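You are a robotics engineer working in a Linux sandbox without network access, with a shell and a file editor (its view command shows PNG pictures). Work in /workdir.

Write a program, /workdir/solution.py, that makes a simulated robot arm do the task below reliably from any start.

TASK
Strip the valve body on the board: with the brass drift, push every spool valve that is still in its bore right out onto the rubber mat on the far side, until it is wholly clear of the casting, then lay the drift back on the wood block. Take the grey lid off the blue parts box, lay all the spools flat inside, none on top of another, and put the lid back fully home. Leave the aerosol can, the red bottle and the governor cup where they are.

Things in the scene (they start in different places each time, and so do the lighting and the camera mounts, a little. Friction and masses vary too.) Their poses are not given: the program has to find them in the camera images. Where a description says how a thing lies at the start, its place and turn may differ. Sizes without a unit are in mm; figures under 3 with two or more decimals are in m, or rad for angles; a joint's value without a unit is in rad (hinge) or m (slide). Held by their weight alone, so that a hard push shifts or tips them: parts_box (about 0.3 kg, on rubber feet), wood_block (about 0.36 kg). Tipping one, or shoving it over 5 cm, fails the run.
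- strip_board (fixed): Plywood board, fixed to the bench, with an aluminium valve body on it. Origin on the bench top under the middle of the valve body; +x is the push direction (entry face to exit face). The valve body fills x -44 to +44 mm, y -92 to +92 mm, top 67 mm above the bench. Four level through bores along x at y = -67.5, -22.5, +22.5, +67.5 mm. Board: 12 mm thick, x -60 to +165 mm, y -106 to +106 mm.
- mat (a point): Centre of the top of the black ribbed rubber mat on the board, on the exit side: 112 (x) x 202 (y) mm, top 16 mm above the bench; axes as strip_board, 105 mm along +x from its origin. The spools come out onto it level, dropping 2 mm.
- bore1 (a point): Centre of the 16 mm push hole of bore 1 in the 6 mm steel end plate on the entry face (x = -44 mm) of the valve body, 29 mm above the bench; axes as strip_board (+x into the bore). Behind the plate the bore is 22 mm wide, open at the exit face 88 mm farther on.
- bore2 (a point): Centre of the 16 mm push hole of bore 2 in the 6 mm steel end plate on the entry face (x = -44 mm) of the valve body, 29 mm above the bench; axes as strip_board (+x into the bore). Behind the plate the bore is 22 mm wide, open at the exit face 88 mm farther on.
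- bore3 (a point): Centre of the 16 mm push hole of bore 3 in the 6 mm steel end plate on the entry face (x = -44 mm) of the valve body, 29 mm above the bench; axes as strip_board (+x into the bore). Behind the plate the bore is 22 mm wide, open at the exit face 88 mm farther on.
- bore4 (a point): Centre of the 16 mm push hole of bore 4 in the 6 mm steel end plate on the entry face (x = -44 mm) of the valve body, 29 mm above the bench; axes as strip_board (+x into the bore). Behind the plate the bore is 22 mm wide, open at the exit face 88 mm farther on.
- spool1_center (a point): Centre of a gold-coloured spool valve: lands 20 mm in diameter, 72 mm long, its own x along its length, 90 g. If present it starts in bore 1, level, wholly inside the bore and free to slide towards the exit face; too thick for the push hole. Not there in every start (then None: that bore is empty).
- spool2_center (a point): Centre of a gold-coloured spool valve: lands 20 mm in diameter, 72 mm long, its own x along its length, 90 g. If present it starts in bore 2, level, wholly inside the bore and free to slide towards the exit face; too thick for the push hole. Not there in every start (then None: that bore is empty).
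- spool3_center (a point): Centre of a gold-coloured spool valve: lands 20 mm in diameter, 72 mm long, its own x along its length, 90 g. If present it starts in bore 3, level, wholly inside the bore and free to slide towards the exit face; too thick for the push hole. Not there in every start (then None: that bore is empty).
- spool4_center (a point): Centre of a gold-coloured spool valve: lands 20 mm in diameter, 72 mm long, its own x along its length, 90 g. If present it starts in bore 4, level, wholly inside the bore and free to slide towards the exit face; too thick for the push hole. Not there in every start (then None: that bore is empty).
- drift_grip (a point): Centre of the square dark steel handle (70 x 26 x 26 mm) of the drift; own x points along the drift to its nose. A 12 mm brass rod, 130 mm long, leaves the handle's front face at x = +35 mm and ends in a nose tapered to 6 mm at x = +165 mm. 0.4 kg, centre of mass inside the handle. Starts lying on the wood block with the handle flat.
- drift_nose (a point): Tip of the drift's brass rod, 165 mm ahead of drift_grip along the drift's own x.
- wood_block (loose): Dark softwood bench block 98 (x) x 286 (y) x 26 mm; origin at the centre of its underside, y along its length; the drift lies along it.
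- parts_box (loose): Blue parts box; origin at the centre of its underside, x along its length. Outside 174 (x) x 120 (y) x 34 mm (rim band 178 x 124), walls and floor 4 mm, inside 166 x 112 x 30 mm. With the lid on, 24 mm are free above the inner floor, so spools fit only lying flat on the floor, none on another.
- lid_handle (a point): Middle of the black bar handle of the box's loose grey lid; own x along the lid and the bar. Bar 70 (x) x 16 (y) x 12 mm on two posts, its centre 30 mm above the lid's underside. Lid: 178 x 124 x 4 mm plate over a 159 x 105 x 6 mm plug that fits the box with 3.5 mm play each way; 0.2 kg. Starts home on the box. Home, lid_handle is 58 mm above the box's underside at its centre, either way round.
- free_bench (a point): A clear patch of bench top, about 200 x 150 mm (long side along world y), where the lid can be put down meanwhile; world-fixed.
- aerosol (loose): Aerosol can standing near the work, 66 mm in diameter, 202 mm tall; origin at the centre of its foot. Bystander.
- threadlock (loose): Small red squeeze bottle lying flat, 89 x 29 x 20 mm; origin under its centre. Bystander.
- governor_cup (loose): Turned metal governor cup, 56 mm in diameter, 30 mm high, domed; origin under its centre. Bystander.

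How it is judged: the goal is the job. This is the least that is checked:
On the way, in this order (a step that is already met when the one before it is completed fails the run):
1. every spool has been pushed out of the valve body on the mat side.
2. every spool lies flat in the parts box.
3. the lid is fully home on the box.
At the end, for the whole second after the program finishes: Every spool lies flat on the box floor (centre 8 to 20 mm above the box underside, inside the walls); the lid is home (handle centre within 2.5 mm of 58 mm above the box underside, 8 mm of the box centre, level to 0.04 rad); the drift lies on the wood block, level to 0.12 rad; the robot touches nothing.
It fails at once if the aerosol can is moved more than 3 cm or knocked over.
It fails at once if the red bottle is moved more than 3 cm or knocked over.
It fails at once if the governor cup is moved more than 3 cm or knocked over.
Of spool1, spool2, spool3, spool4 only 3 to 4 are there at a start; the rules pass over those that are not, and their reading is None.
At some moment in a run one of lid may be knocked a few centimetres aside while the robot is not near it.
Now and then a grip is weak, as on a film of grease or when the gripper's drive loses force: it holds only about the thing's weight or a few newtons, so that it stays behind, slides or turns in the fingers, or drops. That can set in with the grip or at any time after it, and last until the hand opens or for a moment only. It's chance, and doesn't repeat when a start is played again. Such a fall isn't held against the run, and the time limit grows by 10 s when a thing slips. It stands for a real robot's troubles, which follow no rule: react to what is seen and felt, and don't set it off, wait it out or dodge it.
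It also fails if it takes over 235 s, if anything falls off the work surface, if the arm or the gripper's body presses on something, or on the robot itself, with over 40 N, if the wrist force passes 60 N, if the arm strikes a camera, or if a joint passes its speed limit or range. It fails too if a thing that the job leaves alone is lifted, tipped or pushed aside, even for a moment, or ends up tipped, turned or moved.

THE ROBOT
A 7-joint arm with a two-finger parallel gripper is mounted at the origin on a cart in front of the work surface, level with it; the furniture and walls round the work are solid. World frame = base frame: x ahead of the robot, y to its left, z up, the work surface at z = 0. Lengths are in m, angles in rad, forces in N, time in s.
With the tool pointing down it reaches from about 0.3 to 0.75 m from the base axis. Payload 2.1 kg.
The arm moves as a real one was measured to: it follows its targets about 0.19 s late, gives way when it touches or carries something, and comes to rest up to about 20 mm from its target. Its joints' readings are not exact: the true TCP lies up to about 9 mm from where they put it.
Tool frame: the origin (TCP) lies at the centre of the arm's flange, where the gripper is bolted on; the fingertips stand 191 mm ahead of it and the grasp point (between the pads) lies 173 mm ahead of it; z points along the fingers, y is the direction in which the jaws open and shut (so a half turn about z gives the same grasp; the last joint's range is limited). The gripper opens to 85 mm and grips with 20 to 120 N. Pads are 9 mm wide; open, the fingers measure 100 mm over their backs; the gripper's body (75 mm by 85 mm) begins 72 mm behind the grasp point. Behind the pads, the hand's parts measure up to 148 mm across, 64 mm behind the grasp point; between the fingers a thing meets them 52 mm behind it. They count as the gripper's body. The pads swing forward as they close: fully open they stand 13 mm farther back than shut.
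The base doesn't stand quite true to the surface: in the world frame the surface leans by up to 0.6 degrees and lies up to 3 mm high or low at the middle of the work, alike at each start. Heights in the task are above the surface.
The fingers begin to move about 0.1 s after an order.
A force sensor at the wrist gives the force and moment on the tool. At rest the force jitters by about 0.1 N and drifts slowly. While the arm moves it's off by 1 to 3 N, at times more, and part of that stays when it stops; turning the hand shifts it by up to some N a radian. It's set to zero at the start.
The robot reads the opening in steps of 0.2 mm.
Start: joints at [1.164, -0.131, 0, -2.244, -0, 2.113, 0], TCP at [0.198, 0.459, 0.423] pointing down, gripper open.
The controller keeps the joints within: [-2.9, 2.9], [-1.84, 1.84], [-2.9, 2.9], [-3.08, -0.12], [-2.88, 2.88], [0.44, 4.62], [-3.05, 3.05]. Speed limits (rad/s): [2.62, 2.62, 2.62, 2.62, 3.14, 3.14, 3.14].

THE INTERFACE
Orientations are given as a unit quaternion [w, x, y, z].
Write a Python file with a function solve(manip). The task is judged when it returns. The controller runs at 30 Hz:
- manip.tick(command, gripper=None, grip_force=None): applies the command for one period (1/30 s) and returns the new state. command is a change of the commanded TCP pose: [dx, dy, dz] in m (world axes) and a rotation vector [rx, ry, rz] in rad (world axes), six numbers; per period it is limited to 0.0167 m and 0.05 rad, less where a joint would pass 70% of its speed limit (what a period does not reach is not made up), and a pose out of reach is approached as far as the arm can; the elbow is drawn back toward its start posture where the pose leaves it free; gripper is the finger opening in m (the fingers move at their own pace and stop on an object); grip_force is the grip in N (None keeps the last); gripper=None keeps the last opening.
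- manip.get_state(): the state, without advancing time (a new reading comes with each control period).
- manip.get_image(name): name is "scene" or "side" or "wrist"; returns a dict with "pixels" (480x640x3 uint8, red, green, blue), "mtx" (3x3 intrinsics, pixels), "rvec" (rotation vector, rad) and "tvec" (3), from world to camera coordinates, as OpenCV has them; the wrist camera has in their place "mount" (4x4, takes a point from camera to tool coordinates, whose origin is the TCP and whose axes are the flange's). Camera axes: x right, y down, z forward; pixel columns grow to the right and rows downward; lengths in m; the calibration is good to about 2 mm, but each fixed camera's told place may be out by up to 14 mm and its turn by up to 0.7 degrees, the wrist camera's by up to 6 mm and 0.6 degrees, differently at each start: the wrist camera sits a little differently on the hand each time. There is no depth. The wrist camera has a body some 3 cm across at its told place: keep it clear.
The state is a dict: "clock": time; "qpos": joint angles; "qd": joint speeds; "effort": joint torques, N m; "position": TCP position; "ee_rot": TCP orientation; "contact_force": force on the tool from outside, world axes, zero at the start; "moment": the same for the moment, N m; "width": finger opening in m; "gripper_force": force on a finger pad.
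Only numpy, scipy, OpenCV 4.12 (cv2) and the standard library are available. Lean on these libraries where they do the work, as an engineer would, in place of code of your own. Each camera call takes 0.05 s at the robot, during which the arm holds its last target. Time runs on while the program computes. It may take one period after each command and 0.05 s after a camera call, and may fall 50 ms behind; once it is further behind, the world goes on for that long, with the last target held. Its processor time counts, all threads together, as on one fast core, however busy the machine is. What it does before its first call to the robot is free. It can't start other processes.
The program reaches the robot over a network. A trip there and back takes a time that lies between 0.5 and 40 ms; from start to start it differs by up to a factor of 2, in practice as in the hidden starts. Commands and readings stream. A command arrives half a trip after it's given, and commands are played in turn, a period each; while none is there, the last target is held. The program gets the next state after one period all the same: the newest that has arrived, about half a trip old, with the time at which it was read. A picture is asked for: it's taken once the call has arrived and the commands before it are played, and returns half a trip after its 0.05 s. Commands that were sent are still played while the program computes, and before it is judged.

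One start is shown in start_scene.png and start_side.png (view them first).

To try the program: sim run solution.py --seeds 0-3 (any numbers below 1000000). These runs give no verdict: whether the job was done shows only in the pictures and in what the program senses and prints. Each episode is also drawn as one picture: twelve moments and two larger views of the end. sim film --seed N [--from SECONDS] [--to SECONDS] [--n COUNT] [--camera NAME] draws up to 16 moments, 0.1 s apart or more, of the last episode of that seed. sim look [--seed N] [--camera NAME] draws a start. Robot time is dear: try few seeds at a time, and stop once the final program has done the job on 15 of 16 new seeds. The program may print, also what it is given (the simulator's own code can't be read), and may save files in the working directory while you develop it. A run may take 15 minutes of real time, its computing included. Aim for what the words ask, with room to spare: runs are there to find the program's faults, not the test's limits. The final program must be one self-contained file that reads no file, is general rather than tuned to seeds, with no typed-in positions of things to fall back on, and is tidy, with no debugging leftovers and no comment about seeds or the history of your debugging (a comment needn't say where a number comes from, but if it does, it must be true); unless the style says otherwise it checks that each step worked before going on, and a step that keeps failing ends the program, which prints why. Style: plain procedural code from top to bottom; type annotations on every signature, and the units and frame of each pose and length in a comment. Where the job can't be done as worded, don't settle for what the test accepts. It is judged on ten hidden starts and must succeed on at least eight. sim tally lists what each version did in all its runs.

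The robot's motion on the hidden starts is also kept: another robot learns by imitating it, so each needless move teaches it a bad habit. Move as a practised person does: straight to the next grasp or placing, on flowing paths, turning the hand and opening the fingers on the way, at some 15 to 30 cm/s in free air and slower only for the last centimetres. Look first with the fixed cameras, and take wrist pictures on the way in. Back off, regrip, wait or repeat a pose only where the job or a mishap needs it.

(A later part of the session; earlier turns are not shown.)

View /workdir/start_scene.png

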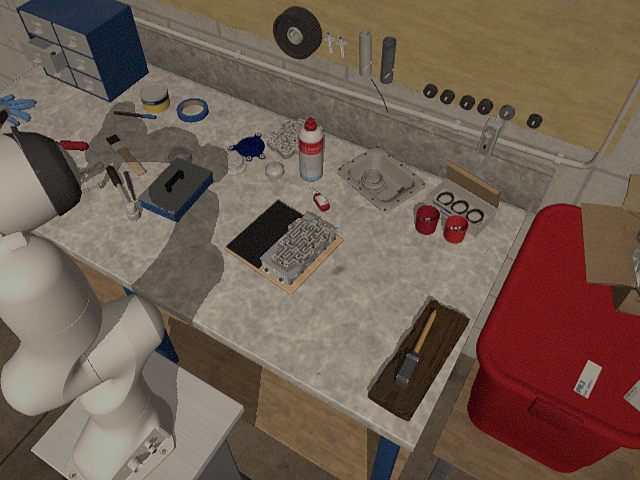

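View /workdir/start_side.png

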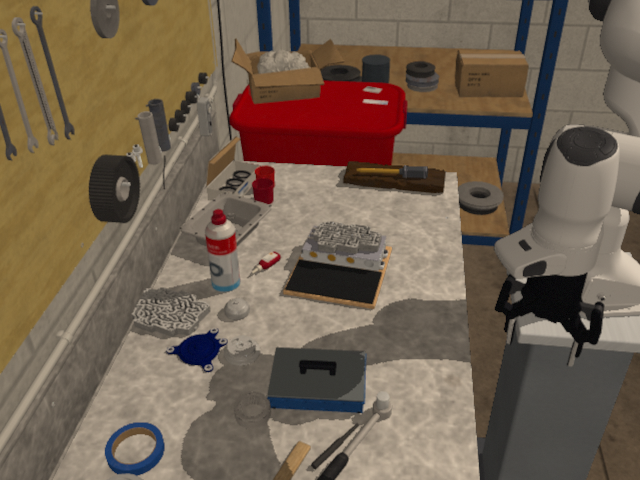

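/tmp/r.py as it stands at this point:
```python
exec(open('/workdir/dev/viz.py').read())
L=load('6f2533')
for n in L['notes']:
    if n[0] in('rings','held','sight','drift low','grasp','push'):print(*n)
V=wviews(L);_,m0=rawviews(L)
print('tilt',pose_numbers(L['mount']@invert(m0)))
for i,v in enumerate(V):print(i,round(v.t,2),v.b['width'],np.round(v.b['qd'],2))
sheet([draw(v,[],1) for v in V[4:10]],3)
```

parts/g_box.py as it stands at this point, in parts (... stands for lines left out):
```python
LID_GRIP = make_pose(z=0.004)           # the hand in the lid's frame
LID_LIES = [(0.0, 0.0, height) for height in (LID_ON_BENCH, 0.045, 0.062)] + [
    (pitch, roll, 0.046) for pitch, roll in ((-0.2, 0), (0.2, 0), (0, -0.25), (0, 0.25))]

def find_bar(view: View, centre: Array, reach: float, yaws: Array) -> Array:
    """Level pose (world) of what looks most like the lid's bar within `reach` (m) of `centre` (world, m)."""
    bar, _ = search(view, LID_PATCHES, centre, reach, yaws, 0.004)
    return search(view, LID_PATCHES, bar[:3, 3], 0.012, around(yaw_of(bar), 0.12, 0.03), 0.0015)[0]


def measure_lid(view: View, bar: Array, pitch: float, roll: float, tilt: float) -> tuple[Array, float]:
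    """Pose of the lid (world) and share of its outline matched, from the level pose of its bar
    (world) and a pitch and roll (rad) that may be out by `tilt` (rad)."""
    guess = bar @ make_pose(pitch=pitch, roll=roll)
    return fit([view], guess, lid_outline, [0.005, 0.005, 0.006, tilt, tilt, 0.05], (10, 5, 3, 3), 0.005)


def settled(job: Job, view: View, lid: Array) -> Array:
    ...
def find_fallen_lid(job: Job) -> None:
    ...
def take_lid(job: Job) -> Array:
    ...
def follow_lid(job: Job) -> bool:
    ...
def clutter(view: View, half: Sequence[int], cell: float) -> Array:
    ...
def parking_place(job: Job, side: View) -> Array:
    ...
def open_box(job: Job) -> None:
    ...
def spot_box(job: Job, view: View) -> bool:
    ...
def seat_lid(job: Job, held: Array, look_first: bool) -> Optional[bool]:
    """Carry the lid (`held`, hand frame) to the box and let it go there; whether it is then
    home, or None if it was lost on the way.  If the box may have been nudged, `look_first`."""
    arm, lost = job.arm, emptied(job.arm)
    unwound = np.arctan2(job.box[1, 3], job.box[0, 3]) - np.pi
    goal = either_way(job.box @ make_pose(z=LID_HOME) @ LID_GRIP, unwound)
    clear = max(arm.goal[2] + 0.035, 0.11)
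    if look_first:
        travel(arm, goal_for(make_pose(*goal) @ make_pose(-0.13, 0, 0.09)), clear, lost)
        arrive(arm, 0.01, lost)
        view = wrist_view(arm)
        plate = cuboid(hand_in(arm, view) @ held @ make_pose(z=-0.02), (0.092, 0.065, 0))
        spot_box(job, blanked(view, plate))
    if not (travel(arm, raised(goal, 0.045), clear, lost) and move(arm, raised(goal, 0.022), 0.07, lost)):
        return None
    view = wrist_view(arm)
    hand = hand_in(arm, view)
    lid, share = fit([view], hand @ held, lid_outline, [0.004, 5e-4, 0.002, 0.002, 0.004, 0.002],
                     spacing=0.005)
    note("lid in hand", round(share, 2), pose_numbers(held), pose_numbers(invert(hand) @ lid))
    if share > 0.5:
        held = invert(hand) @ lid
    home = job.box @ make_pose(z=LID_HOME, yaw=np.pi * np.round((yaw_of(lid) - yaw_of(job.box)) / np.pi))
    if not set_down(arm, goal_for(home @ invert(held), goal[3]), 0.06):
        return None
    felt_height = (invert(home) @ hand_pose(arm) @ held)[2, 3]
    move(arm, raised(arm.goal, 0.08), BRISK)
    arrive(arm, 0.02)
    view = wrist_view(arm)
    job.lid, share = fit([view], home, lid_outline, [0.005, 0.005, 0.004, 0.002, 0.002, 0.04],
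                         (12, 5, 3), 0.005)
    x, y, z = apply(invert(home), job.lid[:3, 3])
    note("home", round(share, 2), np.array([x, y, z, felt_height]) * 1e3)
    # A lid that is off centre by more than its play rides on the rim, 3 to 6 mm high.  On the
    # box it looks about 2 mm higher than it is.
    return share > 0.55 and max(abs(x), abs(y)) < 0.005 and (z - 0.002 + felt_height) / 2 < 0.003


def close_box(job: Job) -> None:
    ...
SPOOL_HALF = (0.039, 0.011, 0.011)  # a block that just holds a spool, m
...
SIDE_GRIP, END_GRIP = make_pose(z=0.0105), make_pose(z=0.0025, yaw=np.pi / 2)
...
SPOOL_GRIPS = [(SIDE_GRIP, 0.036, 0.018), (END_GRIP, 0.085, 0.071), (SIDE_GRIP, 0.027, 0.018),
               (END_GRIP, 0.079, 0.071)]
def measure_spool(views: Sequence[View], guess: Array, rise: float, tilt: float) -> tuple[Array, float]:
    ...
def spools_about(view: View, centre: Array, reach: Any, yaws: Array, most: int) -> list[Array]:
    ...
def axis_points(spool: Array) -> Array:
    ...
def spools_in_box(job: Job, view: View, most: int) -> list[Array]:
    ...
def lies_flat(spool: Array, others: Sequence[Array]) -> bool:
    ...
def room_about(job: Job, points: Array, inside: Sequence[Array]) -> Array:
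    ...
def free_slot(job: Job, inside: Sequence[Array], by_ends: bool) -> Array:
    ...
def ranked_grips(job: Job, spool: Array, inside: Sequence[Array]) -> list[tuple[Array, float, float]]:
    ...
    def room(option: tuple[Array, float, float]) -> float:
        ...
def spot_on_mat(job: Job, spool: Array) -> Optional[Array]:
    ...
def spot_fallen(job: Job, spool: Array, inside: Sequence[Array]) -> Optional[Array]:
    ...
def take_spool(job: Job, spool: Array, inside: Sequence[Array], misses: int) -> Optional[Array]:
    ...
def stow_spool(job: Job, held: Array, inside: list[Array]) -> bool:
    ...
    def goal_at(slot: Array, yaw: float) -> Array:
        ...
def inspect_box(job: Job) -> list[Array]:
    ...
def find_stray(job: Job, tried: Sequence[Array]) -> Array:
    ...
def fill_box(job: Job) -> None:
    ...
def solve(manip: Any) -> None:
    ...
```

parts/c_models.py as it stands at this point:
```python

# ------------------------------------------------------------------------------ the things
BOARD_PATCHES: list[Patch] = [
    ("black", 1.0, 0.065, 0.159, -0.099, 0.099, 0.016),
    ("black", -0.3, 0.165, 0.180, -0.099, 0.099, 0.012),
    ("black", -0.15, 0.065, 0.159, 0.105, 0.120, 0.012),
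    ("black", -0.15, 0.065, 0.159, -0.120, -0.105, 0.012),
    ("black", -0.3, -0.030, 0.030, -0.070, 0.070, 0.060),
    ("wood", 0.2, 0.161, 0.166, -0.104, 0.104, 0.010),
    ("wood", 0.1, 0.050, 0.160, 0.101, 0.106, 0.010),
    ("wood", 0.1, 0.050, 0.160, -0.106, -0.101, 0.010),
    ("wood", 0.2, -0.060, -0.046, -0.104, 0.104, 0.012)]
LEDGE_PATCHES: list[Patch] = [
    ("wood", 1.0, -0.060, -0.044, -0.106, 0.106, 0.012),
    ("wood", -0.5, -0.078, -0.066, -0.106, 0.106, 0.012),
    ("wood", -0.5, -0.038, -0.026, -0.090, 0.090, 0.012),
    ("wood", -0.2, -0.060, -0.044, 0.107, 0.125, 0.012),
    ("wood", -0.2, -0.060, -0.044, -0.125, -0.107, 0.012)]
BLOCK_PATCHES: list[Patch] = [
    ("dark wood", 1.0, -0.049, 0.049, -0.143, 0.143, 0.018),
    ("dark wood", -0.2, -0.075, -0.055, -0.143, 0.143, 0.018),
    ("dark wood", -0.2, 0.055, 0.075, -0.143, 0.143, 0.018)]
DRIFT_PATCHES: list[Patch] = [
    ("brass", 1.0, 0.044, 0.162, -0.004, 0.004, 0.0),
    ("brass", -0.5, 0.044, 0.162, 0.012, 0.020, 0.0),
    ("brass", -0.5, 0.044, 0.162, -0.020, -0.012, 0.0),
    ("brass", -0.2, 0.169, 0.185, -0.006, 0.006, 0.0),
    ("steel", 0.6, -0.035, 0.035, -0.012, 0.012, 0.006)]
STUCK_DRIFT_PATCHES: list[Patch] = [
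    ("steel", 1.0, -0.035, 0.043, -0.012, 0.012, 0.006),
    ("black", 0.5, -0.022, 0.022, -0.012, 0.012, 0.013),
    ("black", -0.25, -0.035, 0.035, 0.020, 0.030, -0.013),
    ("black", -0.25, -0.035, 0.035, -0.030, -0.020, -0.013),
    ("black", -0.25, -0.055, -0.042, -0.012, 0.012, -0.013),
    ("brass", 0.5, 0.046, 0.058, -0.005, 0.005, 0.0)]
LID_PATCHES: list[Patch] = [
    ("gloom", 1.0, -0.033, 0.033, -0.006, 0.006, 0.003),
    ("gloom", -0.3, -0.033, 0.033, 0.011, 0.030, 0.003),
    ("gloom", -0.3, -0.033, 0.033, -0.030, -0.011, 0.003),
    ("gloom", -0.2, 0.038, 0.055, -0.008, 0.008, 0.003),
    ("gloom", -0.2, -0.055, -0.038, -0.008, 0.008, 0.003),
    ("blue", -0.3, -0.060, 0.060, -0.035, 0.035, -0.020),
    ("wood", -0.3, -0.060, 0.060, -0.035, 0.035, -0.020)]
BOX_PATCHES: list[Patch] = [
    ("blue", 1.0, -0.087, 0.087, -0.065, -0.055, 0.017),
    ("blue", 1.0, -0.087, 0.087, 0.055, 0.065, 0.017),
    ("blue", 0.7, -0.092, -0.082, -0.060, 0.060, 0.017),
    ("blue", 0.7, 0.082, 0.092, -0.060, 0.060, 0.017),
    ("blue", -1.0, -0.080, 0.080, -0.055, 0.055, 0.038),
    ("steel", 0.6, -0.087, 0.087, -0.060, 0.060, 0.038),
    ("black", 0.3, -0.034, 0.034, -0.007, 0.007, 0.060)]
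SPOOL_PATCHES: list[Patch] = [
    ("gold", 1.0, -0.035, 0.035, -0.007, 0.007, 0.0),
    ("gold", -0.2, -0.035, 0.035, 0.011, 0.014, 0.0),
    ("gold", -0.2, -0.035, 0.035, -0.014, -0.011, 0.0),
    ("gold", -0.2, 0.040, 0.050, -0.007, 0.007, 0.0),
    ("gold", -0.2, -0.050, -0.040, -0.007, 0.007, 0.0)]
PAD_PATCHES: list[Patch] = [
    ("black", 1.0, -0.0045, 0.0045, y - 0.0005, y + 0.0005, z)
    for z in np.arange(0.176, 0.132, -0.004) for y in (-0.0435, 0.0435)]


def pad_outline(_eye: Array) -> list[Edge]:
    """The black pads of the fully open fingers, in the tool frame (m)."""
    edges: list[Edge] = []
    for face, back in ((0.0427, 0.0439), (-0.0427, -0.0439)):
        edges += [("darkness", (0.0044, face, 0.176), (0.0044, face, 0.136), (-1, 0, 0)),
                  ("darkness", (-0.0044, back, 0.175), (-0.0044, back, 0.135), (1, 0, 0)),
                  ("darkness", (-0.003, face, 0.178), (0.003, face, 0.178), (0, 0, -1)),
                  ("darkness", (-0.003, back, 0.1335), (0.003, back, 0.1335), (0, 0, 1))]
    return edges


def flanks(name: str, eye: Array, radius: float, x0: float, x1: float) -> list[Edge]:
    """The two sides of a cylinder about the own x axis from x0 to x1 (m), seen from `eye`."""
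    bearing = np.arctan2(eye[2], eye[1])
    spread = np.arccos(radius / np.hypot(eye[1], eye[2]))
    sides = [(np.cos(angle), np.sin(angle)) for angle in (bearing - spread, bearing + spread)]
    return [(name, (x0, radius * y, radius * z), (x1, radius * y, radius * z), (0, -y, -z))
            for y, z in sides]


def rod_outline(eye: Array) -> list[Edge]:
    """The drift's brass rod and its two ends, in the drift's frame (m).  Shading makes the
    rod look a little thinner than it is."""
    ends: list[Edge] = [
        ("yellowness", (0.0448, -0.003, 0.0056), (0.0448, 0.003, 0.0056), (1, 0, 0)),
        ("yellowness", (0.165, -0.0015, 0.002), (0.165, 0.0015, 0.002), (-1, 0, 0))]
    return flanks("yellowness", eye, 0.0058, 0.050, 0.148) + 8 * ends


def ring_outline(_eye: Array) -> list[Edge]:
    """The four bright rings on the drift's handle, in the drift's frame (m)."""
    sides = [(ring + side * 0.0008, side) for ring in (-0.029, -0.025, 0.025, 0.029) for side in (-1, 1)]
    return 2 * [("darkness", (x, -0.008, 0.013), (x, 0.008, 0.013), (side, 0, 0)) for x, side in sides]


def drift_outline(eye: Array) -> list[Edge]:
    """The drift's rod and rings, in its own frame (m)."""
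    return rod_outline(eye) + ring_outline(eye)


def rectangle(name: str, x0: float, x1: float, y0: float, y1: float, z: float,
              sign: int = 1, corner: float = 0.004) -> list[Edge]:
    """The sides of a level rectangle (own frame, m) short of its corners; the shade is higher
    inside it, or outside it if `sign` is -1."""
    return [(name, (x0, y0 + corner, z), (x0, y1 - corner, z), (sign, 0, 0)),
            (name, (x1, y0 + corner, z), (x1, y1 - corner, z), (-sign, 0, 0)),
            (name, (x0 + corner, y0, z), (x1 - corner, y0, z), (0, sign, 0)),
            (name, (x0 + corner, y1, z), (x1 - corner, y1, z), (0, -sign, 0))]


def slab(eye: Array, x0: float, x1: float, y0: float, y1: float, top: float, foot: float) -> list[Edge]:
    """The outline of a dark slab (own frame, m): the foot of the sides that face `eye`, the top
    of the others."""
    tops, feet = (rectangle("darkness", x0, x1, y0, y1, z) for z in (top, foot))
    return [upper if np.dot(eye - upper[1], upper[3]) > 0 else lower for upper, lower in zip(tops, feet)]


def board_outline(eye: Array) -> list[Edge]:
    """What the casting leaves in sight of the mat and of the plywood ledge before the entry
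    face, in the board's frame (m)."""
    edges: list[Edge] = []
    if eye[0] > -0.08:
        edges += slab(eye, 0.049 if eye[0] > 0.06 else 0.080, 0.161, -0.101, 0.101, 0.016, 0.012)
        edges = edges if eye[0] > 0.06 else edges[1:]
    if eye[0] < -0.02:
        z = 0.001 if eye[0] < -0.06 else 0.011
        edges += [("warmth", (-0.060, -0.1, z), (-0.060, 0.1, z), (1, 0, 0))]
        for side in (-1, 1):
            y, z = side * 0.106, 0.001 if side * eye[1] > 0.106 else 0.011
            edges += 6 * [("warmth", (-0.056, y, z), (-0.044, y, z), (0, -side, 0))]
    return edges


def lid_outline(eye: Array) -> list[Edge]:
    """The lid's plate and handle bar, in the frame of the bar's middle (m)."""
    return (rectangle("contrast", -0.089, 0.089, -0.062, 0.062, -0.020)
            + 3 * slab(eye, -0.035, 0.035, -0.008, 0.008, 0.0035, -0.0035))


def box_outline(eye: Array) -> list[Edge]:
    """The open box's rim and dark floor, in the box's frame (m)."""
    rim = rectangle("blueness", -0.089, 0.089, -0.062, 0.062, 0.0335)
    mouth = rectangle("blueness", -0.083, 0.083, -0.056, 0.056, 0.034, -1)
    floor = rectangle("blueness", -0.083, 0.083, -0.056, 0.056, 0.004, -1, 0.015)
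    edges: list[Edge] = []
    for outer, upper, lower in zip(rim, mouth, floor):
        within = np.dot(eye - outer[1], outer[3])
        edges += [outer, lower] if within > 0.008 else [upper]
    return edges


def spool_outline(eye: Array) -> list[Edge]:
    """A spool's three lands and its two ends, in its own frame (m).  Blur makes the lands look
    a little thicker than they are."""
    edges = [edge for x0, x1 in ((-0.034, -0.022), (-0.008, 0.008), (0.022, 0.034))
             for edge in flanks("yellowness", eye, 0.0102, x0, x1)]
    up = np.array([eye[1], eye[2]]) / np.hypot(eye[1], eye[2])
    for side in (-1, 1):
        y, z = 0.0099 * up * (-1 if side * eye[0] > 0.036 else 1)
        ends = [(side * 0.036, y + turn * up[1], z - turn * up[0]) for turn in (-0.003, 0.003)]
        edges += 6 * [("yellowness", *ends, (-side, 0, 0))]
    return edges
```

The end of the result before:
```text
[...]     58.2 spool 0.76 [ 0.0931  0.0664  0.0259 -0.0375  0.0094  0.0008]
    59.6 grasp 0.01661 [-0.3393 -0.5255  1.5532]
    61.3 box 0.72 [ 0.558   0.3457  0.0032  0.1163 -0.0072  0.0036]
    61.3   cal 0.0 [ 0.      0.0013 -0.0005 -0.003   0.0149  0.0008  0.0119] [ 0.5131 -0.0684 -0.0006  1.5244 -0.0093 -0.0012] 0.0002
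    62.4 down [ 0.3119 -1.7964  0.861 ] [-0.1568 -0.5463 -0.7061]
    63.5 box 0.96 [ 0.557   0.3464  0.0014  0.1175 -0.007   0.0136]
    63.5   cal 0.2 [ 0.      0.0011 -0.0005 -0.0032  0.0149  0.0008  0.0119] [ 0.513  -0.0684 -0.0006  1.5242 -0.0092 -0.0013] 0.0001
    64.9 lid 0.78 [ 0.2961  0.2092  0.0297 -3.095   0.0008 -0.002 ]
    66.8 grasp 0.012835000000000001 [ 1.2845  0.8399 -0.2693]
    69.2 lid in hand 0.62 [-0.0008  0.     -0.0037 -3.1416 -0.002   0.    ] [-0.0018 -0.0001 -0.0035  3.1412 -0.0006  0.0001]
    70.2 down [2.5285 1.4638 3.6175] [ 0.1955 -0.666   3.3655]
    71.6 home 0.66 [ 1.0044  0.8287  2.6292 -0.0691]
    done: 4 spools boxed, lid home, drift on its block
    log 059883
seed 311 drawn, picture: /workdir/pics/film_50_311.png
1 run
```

```bash
cd /workdir && export OPENBLAS_NUM_THREADS=1 && cat > /tmp/r.py <<'E'
exec(open('/workdir/dev/viz.py').read())
L=load('059883')
V=wviews(L)
box=make_pose(0.557,0.3464,0,0.1175)
ims=[]
for v in V[-6:]:
    print(v.t)
    ims.append(draw(v,[(box,box_outline)],1))
sheet(ims,3)
E
python3 /tmp/r.py
```

View /workdir/pics/m.png

```text
58.2083
61.325
63.55
64.9
69.2083
71.5667
```

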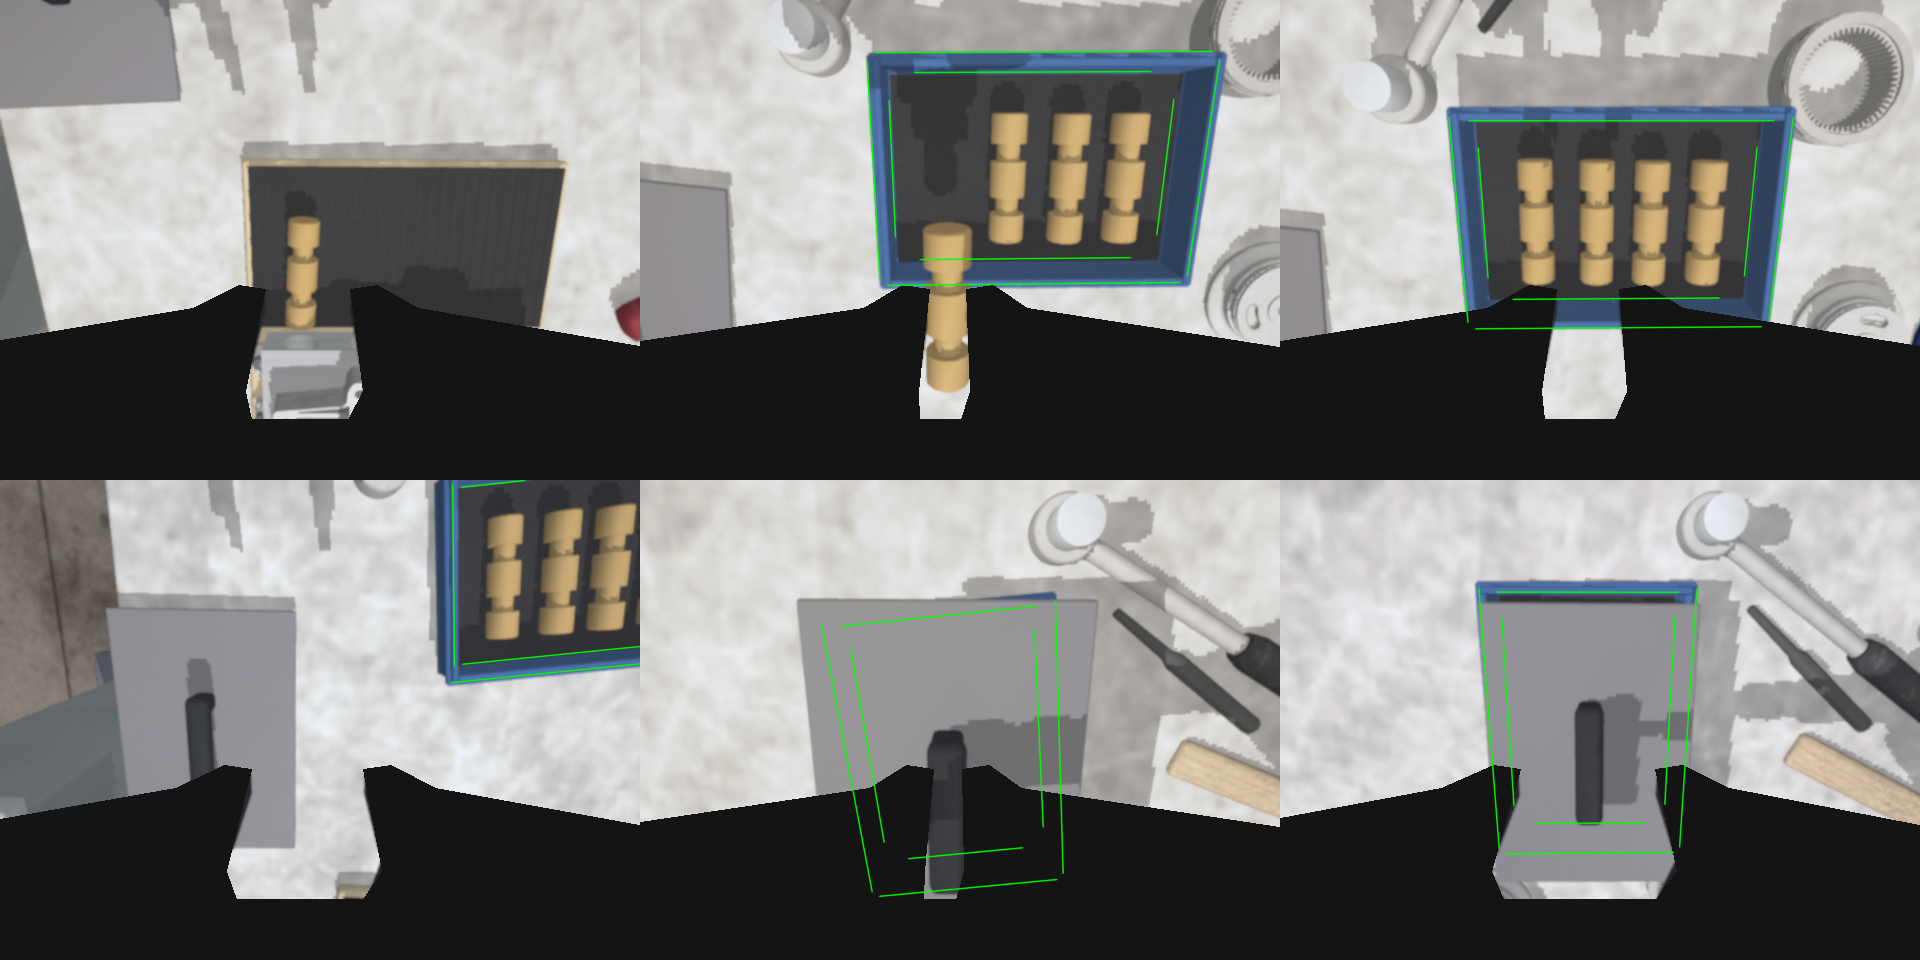

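```bash
cd /workdir && export OPENBLAS_NUM_THREADS=1 && cat > /tmp/r.py <<'E'
exec(open('/workdir/dev/viz.py').read())
for f in sorted(glob.glob('data/run_*.pkl'),key=os.path.getmtime):
    L=pickle.load(open(f,'rb'))
    print(f,[(n[0],n[1]) + ((np.round(n[2],1),) if n[0]=='home' and len(n)>2 else ()) for n in L['notes'] if n[0] in('lid','lid in hand','home')])
L=load('059883');V=wviews(L)
board=make_pose(0.513,-0.0684,-0.0006,1.5242,-0.0092,-0.0013)
lid=board@make_pose(0.2961,0.2092,0.0297,-3.095)
home=make_pose(0.557,0.3464,0.06,0.1175)
ims=[]
for v,p in ((V[-3],lid),(V[-2],V[-2].hand@make_pose(-.0018,0,-.0035)),(V[-1],home)):
    ims.append(dots(draw(v,[(p,lid_outline)],1),v,p,lid_outline,1))
    for dx in (-.018,-.012,-.006,0,.006,.012,.018):
        t=time.process_time();q,s=measure_lid(v,p@make_pose(dx),0,0,.03);print(dx,round(s,2),pose_numbers(invert(p)@q),round(time.process_time()-t,3))
sheet(ims,3)
E
python3 /tmp/r.py
```

View /workdir/pics/m.png

```text
data/run_1915e0.pkl [('lid', 1.34), ('lid', 1.21), ('lid in hand', 0.67), ('lid', 1.38), ('home', array([ -2.5456,  -0.1402,   3.2352, -25.4237,  -4.5822])), ('lid', 1.34), ('lid in hand', 0.65), ('lid', 1.37), ('home', array([-0.2317, -0.6923,  1.8798, -5.4834,  1.492 ]))]
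data/run_6fe5d1.pkl [('lid', 0.37), ('lid', 0.46), ('lid in hand', 0.9), ('home', 0.84, array([-0.5,  0.8,  2.6,  0.9]))]
data/run_f6c592.pkl [('lid', 0.47), ('lid', 0.5), ('lid in hand', 0.8), ('home', 0.77, array([-1.1,  0.3,  3.5,  0.7]))]
data/run_7b06c1.pkl [('lid', 0.42), ('lid', 0.4), ('lid in hand', 0.84), ('home', 0.8, array([-0.7,  1.1,  2.2, -0.9]))]
data/run_092a4d.pkl [('lid', 0.47), ('lid', 0.46), ('lid', 0.44), ('lid', 0.43), ('lid', 0.46), ('lid', 0.44), ('lid', 0.43)]
data/run_bebca3.pkl [('lid', 0.99), ('lid', 0.91)]
data/run_de199a.pkl [('lid', 0.91), ('lid', 0.94), ('lid', 0.78), ('lid in hand', 0.88), ('home', 0.91, array([ 0.4, -0.8,  1.8, -1.1]))]
data/run_8f37d5.pkl [('lid', 0.84), ('lid', 0.92), ('lid in hand', 0.84), ('home', 0.79, array([-0.2, -0.3,  1.9,  0.7]))]
data/run_cd2bca.pkl [('lid', 0.96), ('lid', 0.92), ('lid in hand', 0.92), ('home', 0.9, array([0.2, 0.8, 2.7, 0.3]))]
data/run_b1feb7.pkl [('lid', 0.9), ('lid', 0.91), ('lid in hand', 0.82), ('home', 0.94, array([-1.2,  0.7,  2.5,  1. ]))]
data/run_b31fb2.pkl [('lid', 0.98), ('lid', 0.84), ('lid in hand', 0.88), ('home', 0.82, array([0.2, 0.4, 4. , 0.7]))]
data/run_43f4da.pkl [('lid', 0.78), ('lid', 0.81), ('lid in hand', 0.74), ('home', 0.91, array([ 0.8,  0.7,  2. , -0.1]))]
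data/run_6e067e.pkl [('lid', 0.96), ('lid', 0.88), ('lid', 0.89), ('lid in hand', 0.83), ('home', 0.94, array([ 1.5,  0. ,  0.2, -0.3]))]
data/run_23882d.pkl [('lid', 0.93), ('lid', 0.87), ('lid in hand', 0.87), ('home', 0.88, array([0.3, 0.4, 3.6, 1.2]))]
data/run_6fb5b2.pkl [('lid', 0.71), ('lid', 0.79), ('lid in hand', 0.92), ('home', 0.83, array([ 0.9,  1.2,  6.4, -1. ]))]
data/run_6f2533.pkl []
data/run_059883.pkl [('lid', 0.96), ('lid', 0.78), ('lid in hand', 0.62), ('home', 0.66, array([ 1. ,  0.8,  2.6, -0.1]))]
-0.018 0.6 [-0.0147  0.0001 -0.0001  0.001  -0.003  -0.0041] 0.069
-0.012 0.61 [-0.0147  0.0001 -0.0001  0.0014 -0.0041 -0.004 ] 0.067
-0.006 0.78 [ 0.      0.0001  0.0001 -0.0002  0.0016 -0.0016] 0.072
0 0.76 [ 0.      0.0001  0.0001 -0.0001  0.0021 -0.0018] 0.054
0.006 0.93 [ 0.0083  0.      0.0002  0.0022 -0.0094  0.    ] 0.053
0.012 0.9 [ 0.0083  0.      0.0002  0.0026 -0.01   -0.0003] 0.063
0.018 0.84 [ 0.0084  0.0001  0.0003  0.0016 -0.0061  0.0002] 0.055
-0.018 0.54 [-0.018  -0.0001 -0.0005 -0.0023 -0.0088  0.0037] 0.054
-0.012 0.85 [-0.008  -0.0001  0.0006  0.001   0.0075 -0.0011] 0.053
-0.006 0.89 [-0.008  -0.0001  0.0006  0.0014  0.0076 -0.0024] 0.049
0 0.58 [-0.0001  0.0001 -0.0004 -0.0014 -0.0086 -0.0023] 0.042
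0.006 0.47 [ 0.0049  0.0001 -0.0003 -0.0025 -0.0083 -0.0031] 0.05
0.012 0.4 [ 0.0127  0.0001 -0.0002 -0.0026 -0.0074 -0.0015] 0.044
0.018 0.35 [ 0.018   0.     -0.0002 -0.0025 -0.0073 -0.0015] 0.041
-0.018 0.42 [-0.0155  0.0003  0.0039 -0.0059 -0.0222  0.0062] 0.049
-0.012 0.49 [-0.0121  0.0003  0.0039 -0.0056 -0.0169  0.0067] 0.042
-0.006 0.71 [ 0.0008  0.0002  0.0043  0.0001 -0.0023  0.0087] 0.052
0 0.69 [ 0.0007  0.0002  0.0042 -0.0014 -0.0082  0.008 ] 0.044
0.006 0.75 [ 0.008   0.0002  0.0036 -0.0031  0.0122  0.0048] 0.046
0.012 0.85 [ 0.0109  0.0002  0.0051 -0.0059 -0.0393  0.0067] 0.05
0.018 0.89 [ 0.0109  0.0002  0.0051 -0.0063 -0.0397  0.0072] 0.046
```

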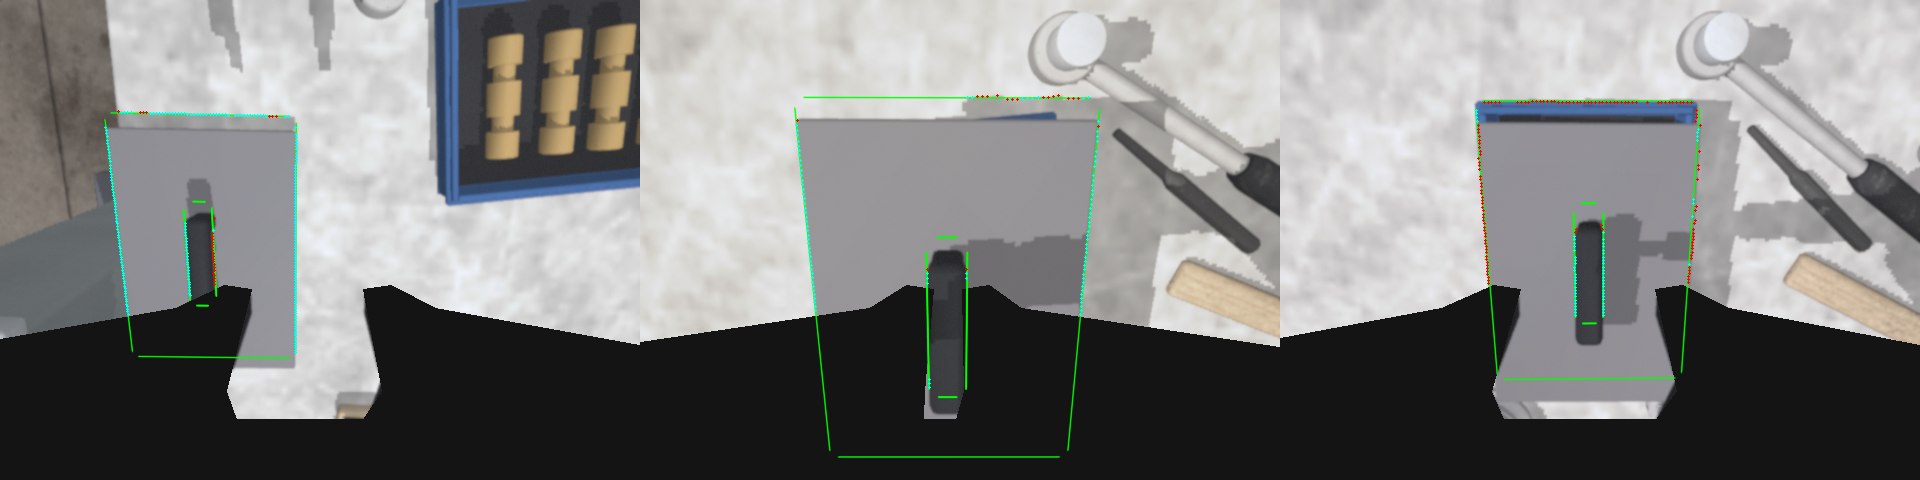

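```bash
cd /workdir && export OPENBLAS_NUM_THREADS=1 && cp -r parts /tmp/parts_v19 && cat > /tmp/e.py <<'E'
exec(open('dev/ed.py').read())
ed('c_models.py','''def box_outline(''','''def lid_ends(eye: Array) -> list[Edge]:
    """The edges that run across the lid, in the frame of the bar's middle (m); the ends of the
    bar count as much as those of the plate."""
    return (rectangle("contrast", -0.089, 0.089, -0.062, 0.062, -0.020)[:2]
            + 10 * slab(eye, -0.035, 0.035, -0.008, 0.008, 0.0035, -0.0035)[:2])


def box_outline(''')
ed('g_box.py','''def measure_lid(view''','''def fit_lid(view: View, guess: Array, doubt: Sequence[float]) -> tuple[Array, float]:
    """Pose of the lid (world) and share of its outline matched; `guess` and `doubt` as for fit.
    A shadow or the box's rim can pass for an end of the plate, so the lid is also slid along
    itself to where most of its ends are seen."""
    lid, _ = fit([view], guess, lid_outline, doubt, (10, 5), 0.005)
    slid = [lid @ make_pose(shift) for shift in sorted(np.arange(-12, 13) * 0.0015, key=abs)]
    lid = max(slid, key=lambda pose: len(find_edges(view, pose, lid_ends, 2, 0.005)[0]))
    return fit([view], lid, lid_outline, doubt, (3, 3), 0.005)


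def measure_lid(view''',
'''    return fit([view], guess, lid_outline, [0.005, 0.005, 0.006, tilt, tilt, 0.05], (10, 5, 3, 3), 0.005)''',
'''    return fit_lid(view, guess, [0.005, 0.005, 0.006, tilt, tilt, 0.05])''')
E
python3 /tmp/e.py; cat > /tmp/r.py <<'E'
exec(open('/workdir/dev/viz.py').read())
ims=[]
for f in sorted(glob.glob('data/run_*.pkl'),key=os.path.getmtime)[1:]:
    L=pickle.load(open(f,'rb'))
    if not any(n[0]=='home' for n in L['notes']):continue
    V=wviews(L)
    box=make_pose(*[n for n in L['notes'] if n[0]=='box'][-1][2])
    for name,v in (('take',V[-3]),('hand',V[-2]),('home',V[-1])):
        if name=='take':
            bar=find_bar(v,np.r_[v.hand[:2,3],.03],.09,around(yaw_of(v.hand),.6,.1));g=bar;d=[0.005, 0.005, 0.006, .03,.03, 0.05]
        elif name=='hand': g=v.hand@make_pose(0,0,-.0035);d=[0.004, 5e-4, 0.002, 0.002, 0.004, 0.002]
        else: g=make_pose(*box[:2,3],.06,yaw_of(box));d=[0.005, 0.005, 0.004, 0.002, 0.002, 0.04]
        t=time.process_time();R=[fit_lid(v,g@make_pose(dx),d) for dx in (0,-.013,-.009,-.005,.005,.009,.013)];t=(time.process_time()-t)/7
        p=R[0][0]
        print(f[9:15],name,round(t,3),np.round(pose_numbers(invert(g)@p)[:3]*1e3,1),'dx',np.round([(invert(p)@q)[0,3]*1e3 for q,_ in R],1),np.round([s for _,s in R],2))
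        ims.append(cv2.resize(draw(v,[(p,lid_outline)],1)[60:440,100:540],None,fx=.75,fy=.75,interpolation=cv2.INTER_AREA))
sheet(ims,6)
E
python3 /tmp/r.py
```

View /workdir/pics/m.png

```text
6fe5d1 take 0.147 [ 0.6 -0.5  2.6] dx [ 0.  -0.  -1.4  0.  -0.  -0.1 -0. ] [0.98 0.93 0.77 0.9  0.87 0.91 0.93]
6fe5d1 hand 0.137 [-0.8  0.1 -2. ] dx [ 0.   2.2 -0.1 -0.  -0.1  2.1  2.2] [0.89 0.71 0.84 0.87 0.85 0.7  0.7 ]
6fe5d1 home 0.141 [0.8 0.5 0.3] dx [-0.   0.   0.  -0.   0.   0.  37.3] [0.91 0.92 0.92 0.92 0.92 0.91 0.35]
f6c592 take 0.148 [-1.  -0.6  4. ] dx [ 0.  -0.5  0.   0.   0.  -0.4 -0.5] [0.85 0.78 0.85 0.84 0.84 0.77 0.8 ]
f6c592 hand 0.151 [ 0.3 -0.1 -4.9] dx [ 0.  -0.1 -0.2 -0.   0.   0.  -0.1] [0.79 0.81 0.66 0.8  0.77 0.68 0.79]
f6c592 home 0.135 [0.4 0.  2.5] dx [ 0.  -1.2  0.1  0.  -0.  -0.   0.1] [0.87 0.76 0.83 0.8  0.83 0.83 0.82]
7b06c1 take 0.148 [-0.5 -0.2  4.2] dx [ 0. -0.  0.  0. -0.  0.  0.] [0.8  0.8  0.77 0.79 0.79 0.79 0.77]
7b06c1 hand 0.133 [ 1.  -0.1  1.1] dx [ 0.  -0.  -0.  -0.   0.  -0.   2.1] [0.87 0.86 0.89 0.88 0.83 0.82 0.67]
7b06c1 home 0.142 [0.5 0.8 0.7] dx [ 0.   0.1  0.1 -0.  -0.   0.   0. ] [0.92 0.91 0.92 0.9  0.9  0.91 0.85]
de199a take 0.145 [3.2 4.  6.5] dx [ 0.  -0.  -9.4 -3.5 -1.1 -0.7 -0.6] [0.1  0.08 0.   0.08 0.11 0.11 0.1 ]
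de199a hand 0.128 [-1.7 -0.2  1.9] dx [ 0.  -0.  -0.   0.  -0.  -0.  -0.2] [0.89 0.83 0.89 0.74 0.88 0.89 0.72]
de199a home 0.132 [ 0.2 -0.9  0.4] dx [0.  0.1 0.  0.  0.  0.  0. ] [0.9  0.91 0.88 0.9  0.9  0.88 0.88]
8f37d5 take 0.15 [-0.8  1.1  2.5] dx [0.  0.  7.5 0.  0.  0.  0. ] [0.94 0.81 0.5  0.89 0.89 0.93 0.83]
8f37d5 hand 0.146 [-0.6  0.  -1.9] dx [ 0.  -0.1 -0.1 -0.  -0.  -0.1 -0. ] [0.75 0.72 0.71 0.85 0.75 0.81 0.84]
8f37d5 home 0.137 [-0.  -0.4  1.9] dx [ 0.   0.   0.1 -0.  -0.  -0.  -0.1] [0.87 0.83 0.86 0.85 0.86 0.86 0.78]
cd2bca take 0.139 [-0.5 -0.2  3. ] dx [ 0.  -0.   0.  -0.   0.  -0.1 -0.1] [0.92 0.93 0.94 0.95 0.92 0.94 0.93]
cd2bca hand 0.137 [-0.9 -0.1 -2.7] dx [ 0.  -0.  -0.1 -0.   0.  -0.  -0. ] [0.93 0.92 0.93 0.9  0.92 0.93 0.93]
cd2bca home 0.141 [0.3 0.7 3. ] dx [ 0. -0. -0.  0. -0. -0. -0.] [0.91 0.94 0.91 0.93 0.9  0.88 0.92]
b1feb7 take 0.142 [-1.4  0.   4.4] dx [-0.  0. -0. -0. -0. -0. -0.] [0.91 0.93 0.93 0.93 0.94 0.92 0.93]
b1feb7 hand 0.134 [-1.3 -0.1 -3.5] dx [-0. -0. -0. -0.  0. -0. -0.] [0.86 0.9  0.86 0.86 0.85 0.84 0.88]
b1feb7 home 0.137 [-1.3  0.2  3.5] dx [ 0.   1.5  1.5 -0.   1.2  1.5  1.6] [0.91 0.88 0.93 0.89 0.86 0.9  0.89]
b31fb2 take 0.139 [ 0.1 -0.7  2.9] dx [ 0.   0.2  0.   0.   0.   0.1 23.6] [0.89 0.96 0.95 0.84 0.89 0.87 0.44]
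b31fb2 hand 0.126 [-0.9 -0.  -1.8] dx [ 0.  -0.  -0.   0.   0.  -0.1 -0. ] [0.93 0.93 0.93 0.93 0.92 0.88 0.89]
b31fb2 home 0.139 [0.  0.1 5.2] dx [0.  0.3 0.2 0.  0.  0.1 0.1] [0.82 0.86 0.9  0.82 0.82 0.81 0.82]
43f4da take 0.15 [-3.8 -0.5  1.4] dx [-0.   1.8  1.6  1.7  2.1  2.1  2. ] [0.82 0.82 0.82 0.85 0.86 0.88 0.84]
43f4da hand 0.143 [-0.6  0.2 -0.8] dx [-0.  -0.5 -1.  -0.1 -1.  -1.  -1.1] [0.79 0.65 0.72 0.75 0.68 0.7  0.67]
43f4da home 0.152 [0.3 0.3 1.1] dx [ 0.   0.   0.1 -0.6  0.   0.2  0.1] [0.88 0.83 0.87 0.81 0.89 0.84 0.89]
6e067e take 0.151 [-1.4 -2.6  7.9] dx [ 0.  -1.5  0.8 -3.2 -1.7  1.  13.1] [0.16 0.21 0.19 0.2  0.21 0.18 0.16]
6e067e hand 0.135 [ 0.9  0.1 -2.3] dx [ 0.  -0.  -0.1 -0.4  2.   2.  -0.1] [0.89 0.93 0.89 0.74 0.68 0.71 0.91]
6e067e home 0.133 [ 1.4 -0.  -2. ] dx [ 0.  0.  0. -0.  0.  0.  0.] [0.88 0.88 0.91 0.91 0.89 0.88 0.91]
23882d take 0.142 [-0.7  0.9  2.9] dx [-0.  0.  0.  0. -0.  0.  0.] [1.   0.99 1.   1.   1.   0.99 0.99]
23882d hand 0.129 [ 1.5 -0.1 -1.7] dx [ 0.  -0.  -0.  -0.  -0.  -0.  -0.1] [0.84 0.88 0.88 0.88 0.87 0.88 0.93]
23882d home 0.143 [0.2 0.2 4.3] dx [ 0.   0.1  0.1 -0.   0.   0.1  0.1] [0.92 0.89 0.92 0.84 0.91 0.91 0.88]
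6fb5b2 take 0.157 [ 0.4 -1.1  3.4] dx [  0.  -12.1  -0.2  -0.   -0.   -0.   -0. ] [0.78 0.6  0.63 0.78 0.79 0.77 0.77]
6fb5b2 hand 0.129 [ 0.  -0.  -0.7] dx [ 0.   2.  -0.  -0.   0.  -0.1  2. ] [0.92 0.69 0.92 0.88 0.92 0.92 0.68]
6fb5b2 home 0.142 [0.8 1.2 6. ] dx [ 0.   0.2  0.2  0.1 -0.   0.   0. ] [0.95 0.88 0.92 0.9  0.95 0.95 0.88]
059883 take 0.142 [-15.5   0.4   1.1] dx [ 0.   2.2 -0.  -0.  25.1 25.1 25.1] [0.81 0.92 0.84 0.85 0.61 0.61 0.61]
059883 hand 0.14 [-10.   -0.1   0.2] dx [ 0.   0.   0.1 -0.  -0.   2.1  8.2] [0.88 0.87 0.83 0.83 0.85 0.59 0.59]
059883 home 0.137 [11.8  0.1  4.2] dx [  0. -40.  -4.  -0.   0.   0.  -0.] [0.79 0.36 0.73 0.8  0.79 0.75 0.76]
```

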